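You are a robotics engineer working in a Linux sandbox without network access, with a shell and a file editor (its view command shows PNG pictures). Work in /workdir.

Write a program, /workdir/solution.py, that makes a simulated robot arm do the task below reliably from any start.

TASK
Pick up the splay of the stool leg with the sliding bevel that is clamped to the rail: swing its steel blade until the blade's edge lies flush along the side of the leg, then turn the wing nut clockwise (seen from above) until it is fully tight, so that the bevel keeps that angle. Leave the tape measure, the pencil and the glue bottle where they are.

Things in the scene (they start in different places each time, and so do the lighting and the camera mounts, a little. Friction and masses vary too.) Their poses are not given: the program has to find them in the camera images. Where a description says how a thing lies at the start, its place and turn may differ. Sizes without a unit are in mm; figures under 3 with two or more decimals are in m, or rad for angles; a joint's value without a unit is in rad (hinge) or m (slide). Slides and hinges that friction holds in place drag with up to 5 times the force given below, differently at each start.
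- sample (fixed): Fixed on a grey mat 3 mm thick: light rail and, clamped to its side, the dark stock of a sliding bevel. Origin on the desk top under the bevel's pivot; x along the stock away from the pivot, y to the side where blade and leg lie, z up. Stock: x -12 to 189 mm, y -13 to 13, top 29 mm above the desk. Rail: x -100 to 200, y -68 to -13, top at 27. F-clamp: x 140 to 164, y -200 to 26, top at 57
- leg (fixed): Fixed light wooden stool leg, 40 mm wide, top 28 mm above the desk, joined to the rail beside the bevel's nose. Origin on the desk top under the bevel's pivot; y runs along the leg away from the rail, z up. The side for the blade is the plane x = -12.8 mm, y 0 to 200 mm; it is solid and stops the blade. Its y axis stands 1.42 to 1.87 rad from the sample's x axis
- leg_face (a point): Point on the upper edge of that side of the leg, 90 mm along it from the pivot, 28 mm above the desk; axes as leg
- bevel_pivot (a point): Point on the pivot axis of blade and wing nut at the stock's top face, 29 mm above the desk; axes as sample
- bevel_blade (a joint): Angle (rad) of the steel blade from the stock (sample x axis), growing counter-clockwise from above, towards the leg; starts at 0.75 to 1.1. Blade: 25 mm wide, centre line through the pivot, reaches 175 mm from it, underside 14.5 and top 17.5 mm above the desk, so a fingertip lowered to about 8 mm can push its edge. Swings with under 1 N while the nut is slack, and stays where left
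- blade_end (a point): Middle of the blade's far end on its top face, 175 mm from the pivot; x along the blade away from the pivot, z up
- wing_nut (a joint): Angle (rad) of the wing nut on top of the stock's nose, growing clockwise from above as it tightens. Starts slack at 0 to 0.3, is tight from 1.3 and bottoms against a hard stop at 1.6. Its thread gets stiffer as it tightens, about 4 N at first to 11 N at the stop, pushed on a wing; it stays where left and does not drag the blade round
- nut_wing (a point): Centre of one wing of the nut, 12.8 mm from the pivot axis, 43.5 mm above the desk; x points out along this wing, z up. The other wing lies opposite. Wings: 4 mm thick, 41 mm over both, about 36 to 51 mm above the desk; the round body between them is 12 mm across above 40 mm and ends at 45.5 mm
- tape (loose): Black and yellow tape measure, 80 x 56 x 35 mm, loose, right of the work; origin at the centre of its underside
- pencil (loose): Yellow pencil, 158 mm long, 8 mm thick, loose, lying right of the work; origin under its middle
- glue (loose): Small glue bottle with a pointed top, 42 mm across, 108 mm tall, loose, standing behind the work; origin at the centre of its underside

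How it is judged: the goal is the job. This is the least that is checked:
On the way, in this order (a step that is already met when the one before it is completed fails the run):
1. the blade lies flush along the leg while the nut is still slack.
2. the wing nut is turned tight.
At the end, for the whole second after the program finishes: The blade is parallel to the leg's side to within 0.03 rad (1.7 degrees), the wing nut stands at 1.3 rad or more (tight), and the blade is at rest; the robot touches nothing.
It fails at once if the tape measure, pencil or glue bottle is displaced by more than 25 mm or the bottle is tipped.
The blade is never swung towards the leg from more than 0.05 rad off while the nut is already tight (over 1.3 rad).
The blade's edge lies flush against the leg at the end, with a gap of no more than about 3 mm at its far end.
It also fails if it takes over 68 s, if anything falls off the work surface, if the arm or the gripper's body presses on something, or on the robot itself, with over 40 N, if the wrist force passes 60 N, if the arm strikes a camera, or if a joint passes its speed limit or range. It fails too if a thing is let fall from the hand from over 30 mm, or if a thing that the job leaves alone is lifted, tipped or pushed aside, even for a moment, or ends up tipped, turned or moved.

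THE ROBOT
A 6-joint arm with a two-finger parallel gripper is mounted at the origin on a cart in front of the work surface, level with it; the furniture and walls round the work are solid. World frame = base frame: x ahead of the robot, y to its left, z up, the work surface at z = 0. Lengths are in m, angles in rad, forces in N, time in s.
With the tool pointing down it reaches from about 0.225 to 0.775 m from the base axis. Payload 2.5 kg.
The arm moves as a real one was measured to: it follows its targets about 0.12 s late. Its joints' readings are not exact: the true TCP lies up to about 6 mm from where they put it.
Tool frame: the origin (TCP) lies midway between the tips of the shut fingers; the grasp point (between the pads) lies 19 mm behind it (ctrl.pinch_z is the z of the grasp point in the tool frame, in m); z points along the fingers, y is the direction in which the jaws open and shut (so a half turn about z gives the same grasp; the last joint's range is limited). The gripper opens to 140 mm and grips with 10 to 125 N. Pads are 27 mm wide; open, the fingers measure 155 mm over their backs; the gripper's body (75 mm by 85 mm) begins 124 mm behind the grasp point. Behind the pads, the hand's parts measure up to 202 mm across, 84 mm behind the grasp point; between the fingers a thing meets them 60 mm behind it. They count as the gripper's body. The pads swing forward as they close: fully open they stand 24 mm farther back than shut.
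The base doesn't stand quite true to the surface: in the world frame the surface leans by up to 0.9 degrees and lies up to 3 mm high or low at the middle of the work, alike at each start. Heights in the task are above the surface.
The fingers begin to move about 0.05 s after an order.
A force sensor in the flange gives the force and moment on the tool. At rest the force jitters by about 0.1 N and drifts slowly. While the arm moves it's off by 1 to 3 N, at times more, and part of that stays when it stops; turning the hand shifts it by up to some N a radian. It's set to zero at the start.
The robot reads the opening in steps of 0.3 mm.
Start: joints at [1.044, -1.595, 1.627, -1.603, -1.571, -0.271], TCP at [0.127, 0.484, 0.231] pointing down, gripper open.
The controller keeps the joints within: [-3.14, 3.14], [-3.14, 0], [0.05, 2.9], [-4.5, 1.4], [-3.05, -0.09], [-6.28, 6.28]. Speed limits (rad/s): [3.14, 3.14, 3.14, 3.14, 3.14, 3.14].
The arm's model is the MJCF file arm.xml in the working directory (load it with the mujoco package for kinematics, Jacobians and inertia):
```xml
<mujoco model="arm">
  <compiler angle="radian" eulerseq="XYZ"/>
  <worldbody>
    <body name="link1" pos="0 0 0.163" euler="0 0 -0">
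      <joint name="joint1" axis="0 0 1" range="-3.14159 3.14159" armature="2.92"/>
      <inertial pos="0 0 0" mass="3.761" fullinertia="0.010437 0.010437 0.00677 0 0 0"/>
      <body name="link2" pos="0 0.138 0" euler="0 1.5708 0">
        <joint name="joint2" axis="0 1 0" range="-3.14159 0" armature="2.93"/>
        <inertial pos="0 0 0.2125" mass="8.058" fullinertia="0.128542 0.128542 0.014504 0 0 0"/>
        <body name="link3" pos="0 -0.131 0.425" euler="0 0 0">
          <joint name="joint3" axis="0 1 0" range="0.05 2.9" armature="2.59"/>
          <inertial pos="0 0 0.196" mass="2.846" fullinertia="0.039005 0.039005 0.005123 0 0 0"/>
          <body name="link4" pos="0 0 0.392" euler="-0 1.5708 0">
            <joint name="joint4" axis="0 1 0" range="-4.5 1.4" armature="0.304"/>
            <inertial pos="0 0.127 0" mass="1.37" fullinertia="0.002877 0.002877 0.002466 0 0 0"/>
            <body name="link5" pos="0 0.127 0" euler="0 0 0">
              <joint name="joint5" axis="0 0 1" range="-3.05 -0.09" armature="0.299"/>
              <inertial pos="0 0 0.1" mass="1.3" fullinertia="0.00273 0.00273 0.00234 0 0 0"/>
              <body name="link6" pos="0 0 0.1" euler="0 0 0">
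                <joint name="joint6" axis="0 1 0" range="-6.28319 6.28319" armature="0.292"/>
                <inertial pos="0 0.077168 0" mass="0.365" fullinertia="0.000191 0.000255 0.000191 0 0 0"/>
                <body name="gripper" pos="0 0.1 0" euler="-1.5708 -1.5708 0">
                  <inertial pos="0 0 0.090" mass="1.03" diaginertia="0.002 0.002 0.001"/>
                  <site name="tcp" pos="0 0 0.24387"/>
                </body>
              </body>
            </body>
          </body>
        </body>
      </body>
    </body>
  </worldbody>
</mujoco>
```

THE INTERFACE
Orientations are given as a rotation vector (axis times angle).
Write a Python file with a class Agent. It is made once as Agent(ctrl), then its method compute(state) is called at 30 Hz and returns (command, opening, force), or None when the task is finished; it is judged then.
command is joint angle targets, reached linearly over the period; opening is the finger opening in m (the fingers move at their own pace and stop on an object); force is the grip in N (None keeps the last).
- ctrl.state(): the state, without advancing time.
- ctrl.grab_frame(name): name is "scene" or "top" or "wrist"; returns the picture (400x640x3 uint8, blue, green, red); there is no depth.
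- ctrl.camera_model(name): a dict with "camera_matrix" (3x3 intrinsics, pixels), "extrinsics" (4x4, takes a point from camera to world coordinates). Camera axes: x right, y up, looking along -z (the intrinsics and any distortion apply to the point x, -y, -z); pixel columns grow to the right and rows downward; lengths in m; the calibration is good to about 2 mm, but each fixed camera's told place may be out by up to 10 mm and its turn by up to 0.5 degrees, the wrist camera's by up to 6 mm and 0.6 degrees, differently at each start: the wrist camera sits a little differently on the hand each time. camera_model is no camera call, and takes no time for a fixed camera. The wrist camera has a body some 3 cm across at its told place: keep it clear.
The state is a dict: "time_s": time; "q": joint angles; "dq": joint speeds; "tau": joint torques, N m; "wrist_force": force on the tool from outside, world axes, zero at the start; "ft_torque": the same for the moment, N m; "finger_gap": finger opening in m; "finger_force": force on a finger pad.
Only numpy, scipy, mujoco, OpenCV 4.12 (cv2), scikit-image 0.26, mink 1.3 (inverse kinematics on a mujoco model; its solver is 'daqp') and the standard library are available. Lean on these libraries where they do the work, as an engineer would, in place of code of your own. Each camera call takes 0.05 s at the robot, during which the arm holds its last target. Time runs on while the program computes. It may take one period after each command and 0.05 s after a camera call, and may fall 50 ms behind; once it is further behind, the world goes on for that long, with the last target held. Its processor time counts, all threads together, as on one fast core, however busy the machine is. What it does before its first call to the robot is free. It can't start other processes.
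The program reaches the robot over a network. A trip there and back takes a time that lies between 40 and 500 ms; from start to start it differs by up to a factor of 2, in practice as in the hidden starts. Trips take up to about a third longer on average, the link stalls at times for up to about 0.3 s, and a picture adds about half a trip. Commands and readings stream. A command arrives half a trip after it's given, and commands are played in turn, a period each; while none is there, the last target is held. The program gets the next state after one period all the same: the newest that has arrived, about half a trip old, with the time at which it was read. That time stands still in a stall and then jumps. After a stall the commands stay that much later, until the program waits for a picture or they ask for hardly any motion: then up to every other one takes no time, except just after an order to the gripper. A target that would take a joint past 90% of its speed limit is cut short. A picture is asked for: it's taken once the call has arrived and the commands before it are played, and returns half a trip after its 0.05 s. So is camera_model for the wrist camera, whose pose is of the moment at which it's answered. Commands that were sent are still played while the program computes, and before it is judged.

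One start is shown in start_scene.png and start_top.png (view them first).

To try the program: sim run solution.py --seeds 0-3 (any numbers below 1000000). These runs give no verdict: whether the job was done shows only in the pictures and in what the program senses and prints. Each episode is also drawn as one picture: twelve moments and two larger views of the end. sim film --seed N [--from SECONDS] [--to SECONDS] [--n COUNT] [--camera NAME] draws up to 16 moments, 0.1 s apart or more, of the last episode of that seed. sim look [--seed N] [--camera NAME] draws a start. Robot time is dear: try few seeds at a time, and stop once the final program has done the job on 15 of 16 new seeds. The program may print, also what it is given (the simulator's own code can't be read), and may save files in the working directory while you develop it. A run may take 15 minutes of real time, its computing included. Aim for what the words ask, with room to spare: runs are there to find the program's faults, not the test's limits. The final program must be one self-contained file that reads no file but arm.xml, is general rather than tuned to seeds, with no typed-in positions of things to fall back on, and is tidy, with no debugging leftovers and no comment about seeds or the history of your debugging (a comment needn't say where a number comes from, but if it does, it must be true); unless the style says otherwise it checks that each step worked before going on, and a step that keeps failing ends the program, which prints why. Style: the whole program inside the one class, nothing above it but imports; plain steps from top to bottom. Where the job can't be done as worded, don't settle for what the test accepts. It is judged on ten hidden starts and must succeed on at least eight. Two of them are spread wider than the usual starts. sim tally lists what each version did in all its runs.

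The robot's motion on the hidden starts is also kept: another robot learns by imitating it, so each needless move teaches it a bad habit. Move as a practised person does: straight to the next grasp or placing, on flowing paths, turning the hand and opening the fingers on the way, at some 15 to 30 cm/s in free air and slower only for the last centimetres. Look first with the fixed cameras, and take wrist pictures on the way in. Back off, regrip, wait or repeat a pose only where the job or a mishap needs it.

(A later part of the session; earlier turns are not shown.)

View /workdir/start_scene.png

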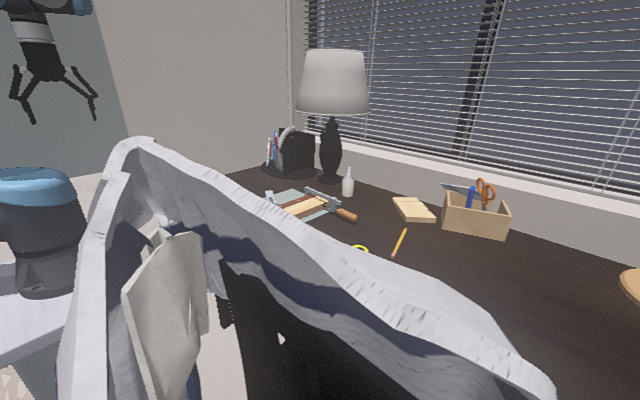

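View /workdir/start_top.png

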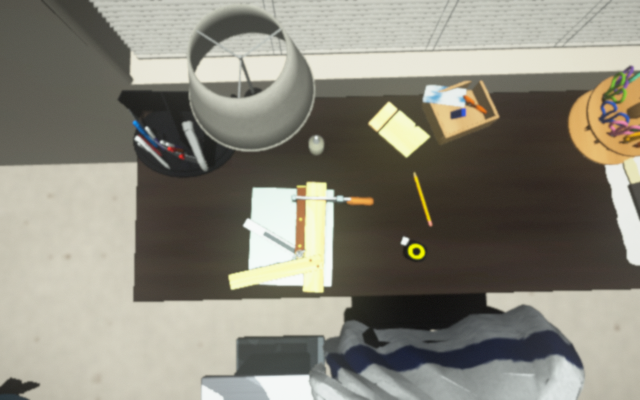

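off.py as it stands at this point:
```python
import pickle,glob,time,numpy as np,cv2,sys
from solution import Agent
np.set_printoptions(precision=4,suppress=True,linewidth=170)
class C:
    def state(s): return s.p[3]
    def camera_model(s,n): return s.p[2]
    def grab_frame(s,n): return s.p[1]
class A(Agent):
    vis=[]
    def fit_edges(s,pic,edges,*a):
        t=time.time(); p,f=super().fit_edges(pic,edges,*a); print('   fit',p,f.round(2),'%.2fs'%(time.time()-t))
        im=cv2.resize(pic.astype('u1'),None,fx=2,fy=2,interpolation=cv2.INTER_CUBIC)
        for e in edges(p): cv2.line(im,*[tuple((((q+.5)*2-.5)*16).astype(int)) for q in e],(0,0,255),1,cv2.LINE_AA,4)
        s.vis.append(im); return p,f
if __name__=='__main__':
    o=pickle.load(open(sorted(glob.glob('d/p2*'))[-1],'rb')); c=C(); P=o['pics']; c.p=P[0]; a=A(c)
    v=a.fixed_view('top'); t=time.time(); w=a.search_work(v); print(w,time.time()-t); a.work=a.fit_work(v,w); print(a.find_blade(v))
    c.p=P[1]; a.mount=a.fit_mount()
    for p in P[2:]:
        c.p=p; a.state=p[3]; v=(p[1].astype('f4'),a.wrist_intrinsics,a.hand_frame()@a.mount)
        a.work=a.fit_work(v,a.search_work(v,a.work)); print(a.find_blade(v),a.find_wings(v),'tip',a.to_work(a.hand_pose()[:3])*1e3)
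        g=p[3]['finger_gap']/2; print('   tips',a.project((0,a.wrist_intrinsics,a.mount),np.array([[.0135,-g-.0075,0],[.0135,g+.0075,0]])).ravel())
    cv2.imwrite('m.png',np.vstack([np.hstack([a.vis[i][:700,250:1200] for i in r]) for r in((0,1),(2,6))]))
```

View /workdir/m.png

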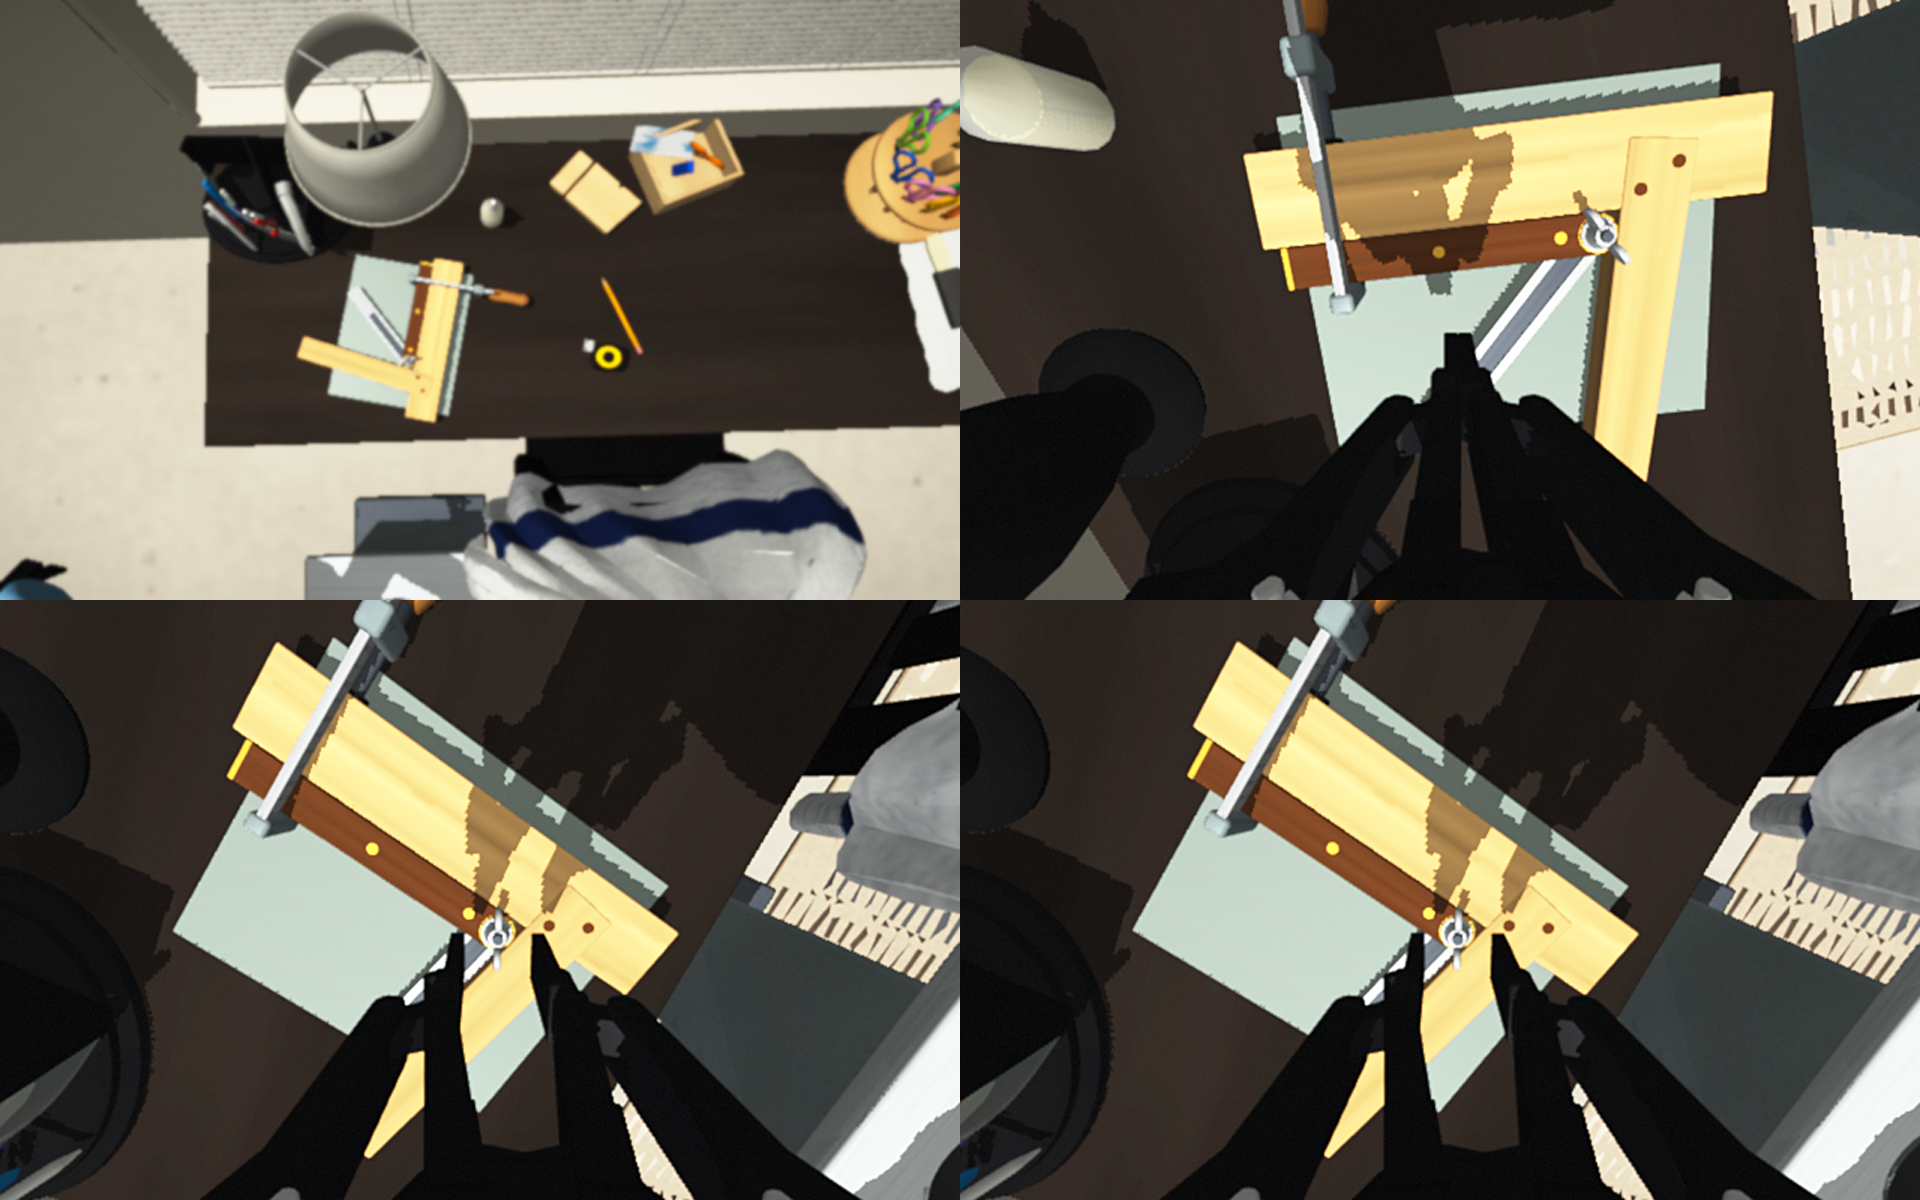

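```bash
cd /workdir; cat > v3.py <<'E'
from off import *
o=pickle.load(open(sorted(glob.glob('d/r_*'))[0],'rb')); c=C(); c.p=(0,0,0,o['views'][1][3]); a=A(c)
def rect(v,ang):
    r,t=np.meshgrid(np.arange(0,.19,.0002),np.arange(.03,-.03,-.0002))
    im=a.sample(v[0],a.project(v,a.to_world(a.turned(r,t,.0175,ang))))
    for k in(-12.5,-5,0,5,12.5): im[int(150-k*5),::6]=(0,0,255)
    return im
a.work=np.array([ 0.5025,-0.0404,0.0003,0.0006,0.0078,-0.2068,1.4501]); R=[rect(o['views'][2],.86),rect(o['views'][3],1.45)]
def pads(v,M):
    out=[]
    for sg in(-1,1):
        x,i,ou,t=.0135,.06996*sg,.07746*sg,-.024
        P=a.project((0,v[1],M),np.array([[x,ou,t-.04],[x,ou,t],[x,i,t],[-x,i,t],[-x,i,t-.04]])); u0,v0=(P.mean(0)-[29,37]).astype(int)
        im=cv2.resize(v[0][v0:v0+75,u0:u0+59],None,fx=8,fy=8,interpolation=cv2.INTER_CUBIC)
        cv2.polylines(im,[((P-[u0,v0]+.5)*8).astype('i4')],False,(0,0,255)); out.append(im)
    return np.pad(np.hstack(out),((0,0),(0,6),(0,0)))
B=[pads(o['views'][1],o['mount'])]
o=pickle.load(open(sorted(glob.glob('d/p2*'))[-1],'rb')); P=o['pics']; c.p=P[1]; a=A(c); M=a.fit_mount(); B.append(pads((P[1][1],a.wrist_intrinsics),M))
a.state=P[6][3]; a.work=np.array([ 0.4798,-0.0256,0.0029,0.0021,0.0015,0.2243,1.5935]); R.append(rect((P[6][1],a.wrist_intrinsics,a.hand_frame()@M),.94))
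a.state=P[4][3]; a.work=np.array([ 0.4792,-0.0268,-0.001,-0.0036,-0.0007,0.2235,1.5988]); R.append(rect((P[4][1],a.wrist_intrinsics,a.hand_frame()@M),.944))
cv2.imwrite('m.png',np.hstack([np.vstack(R),np.vstack(B)]))
E
python v3.py
```

View /workdir/m.png

```text
Traceback (most recent call last):
  File "/workdir/v3.py", line 8, in <module>
    a.work=np.array([ 0.5025,-0.0404,0.0003,0.0006,0.0078,-0.2068,1.4501]); R=[rect(o['views'][2],.86),rect(o['views'][3],1.45)]
                                                                               ~~~~^^^^^^^^^^^^^^^^^^^
  File "/workdir/v3.py", line 5, in rect
    im=a.sample(v[0],a.project(v,a.to_world(a.turned(r,t,.0175,ang))))
                     ~~~~~~~~~^^^^^^^^^^^^^^^^^^^^^^^^^^^^^^^^^^^^^^^
  File "/workdir/solution.py", line 269, in project
    _, intrinsics, frame = view
    ^^^^^^^^^^^^^^^^^^^^
ValueError: too many values to unpack (expected 3)
```

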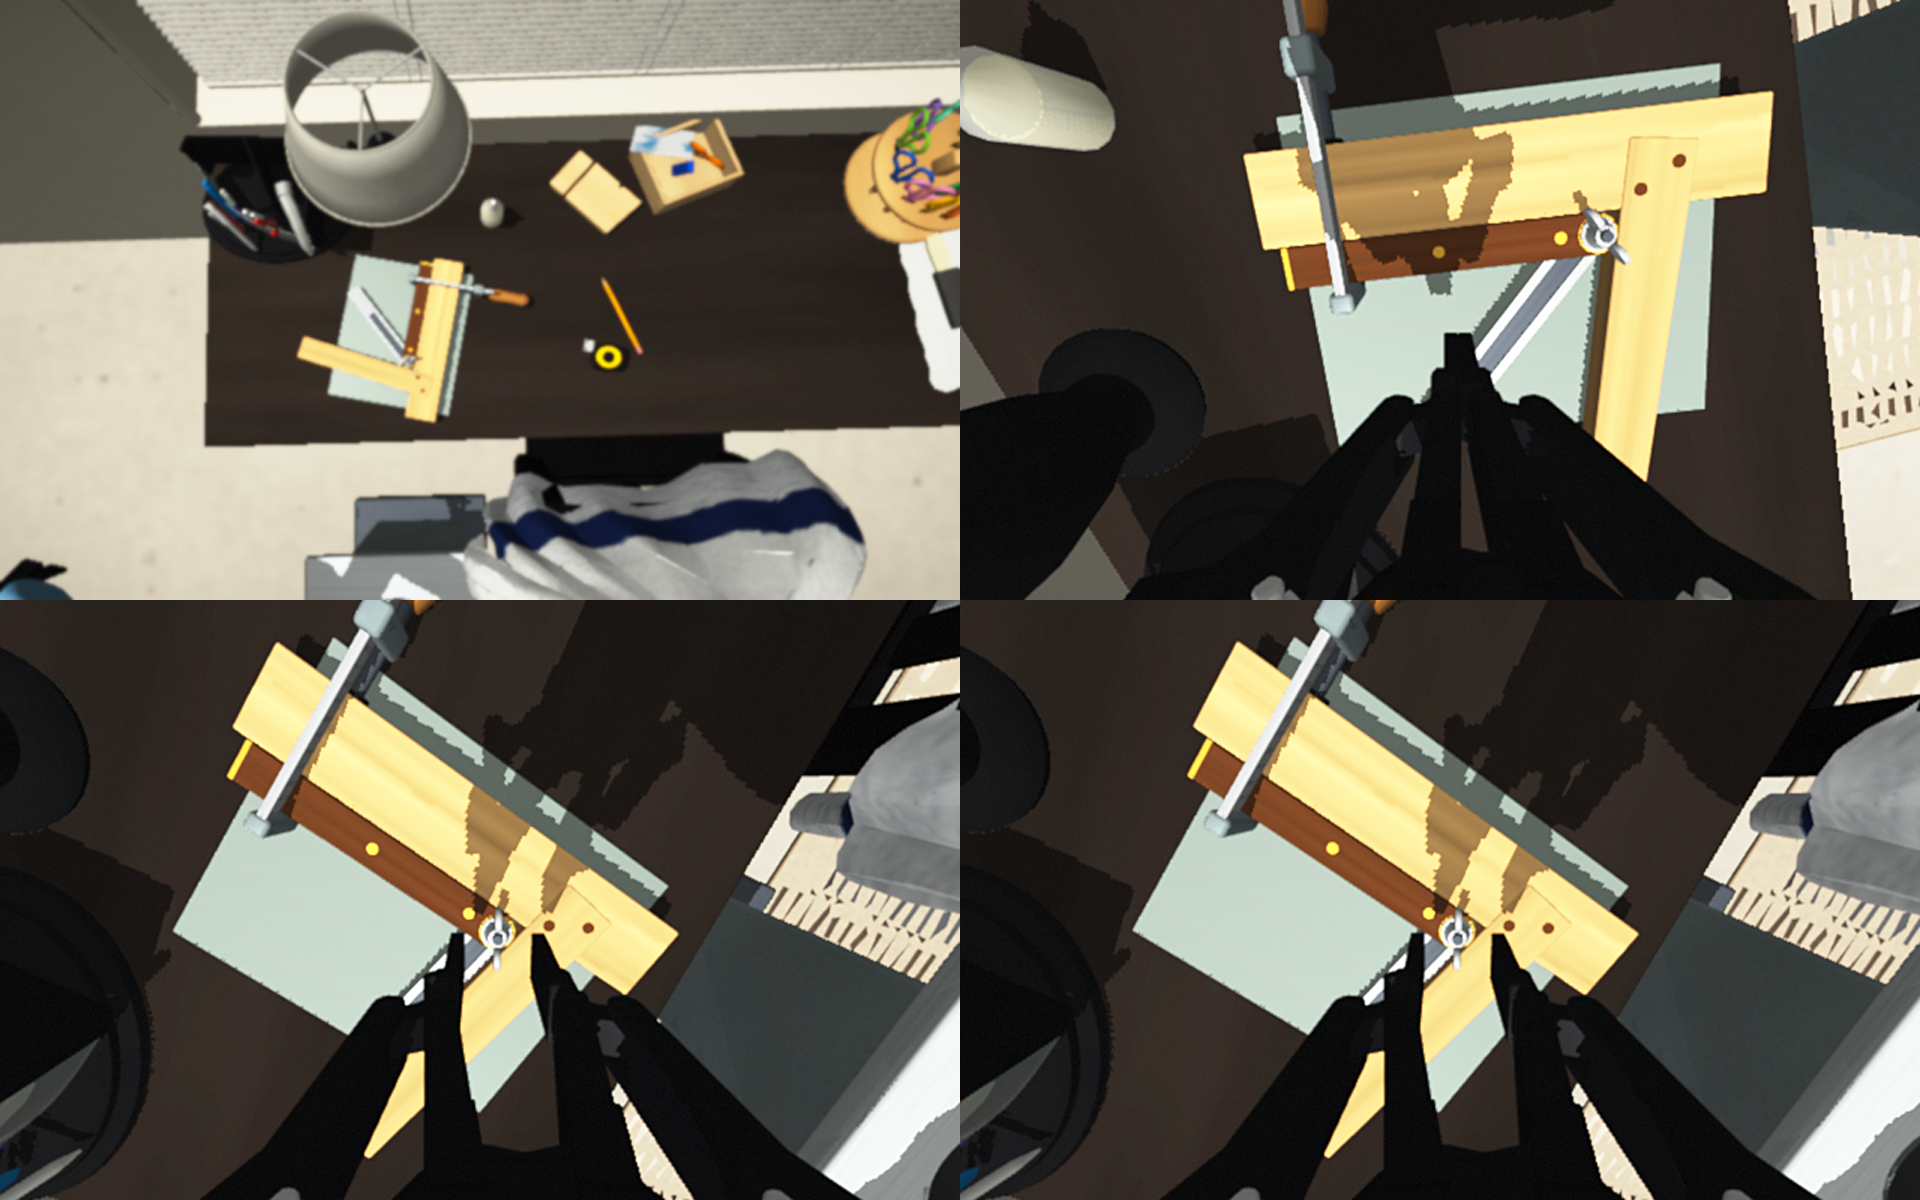

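```bash
cd /workdir; sed -i 's/a.project(v,a.to_world/a.project(v[:3],a.to_world/' v3.py; python v3.py
```

View /workdir/m.png

```text
   fit [ 0.0032  0.0041  0.0038 -0.0048  0.0003  0.0035] [0.92 1.   1.   1.   1.   1.   1.   0.  ] 0.02s
```

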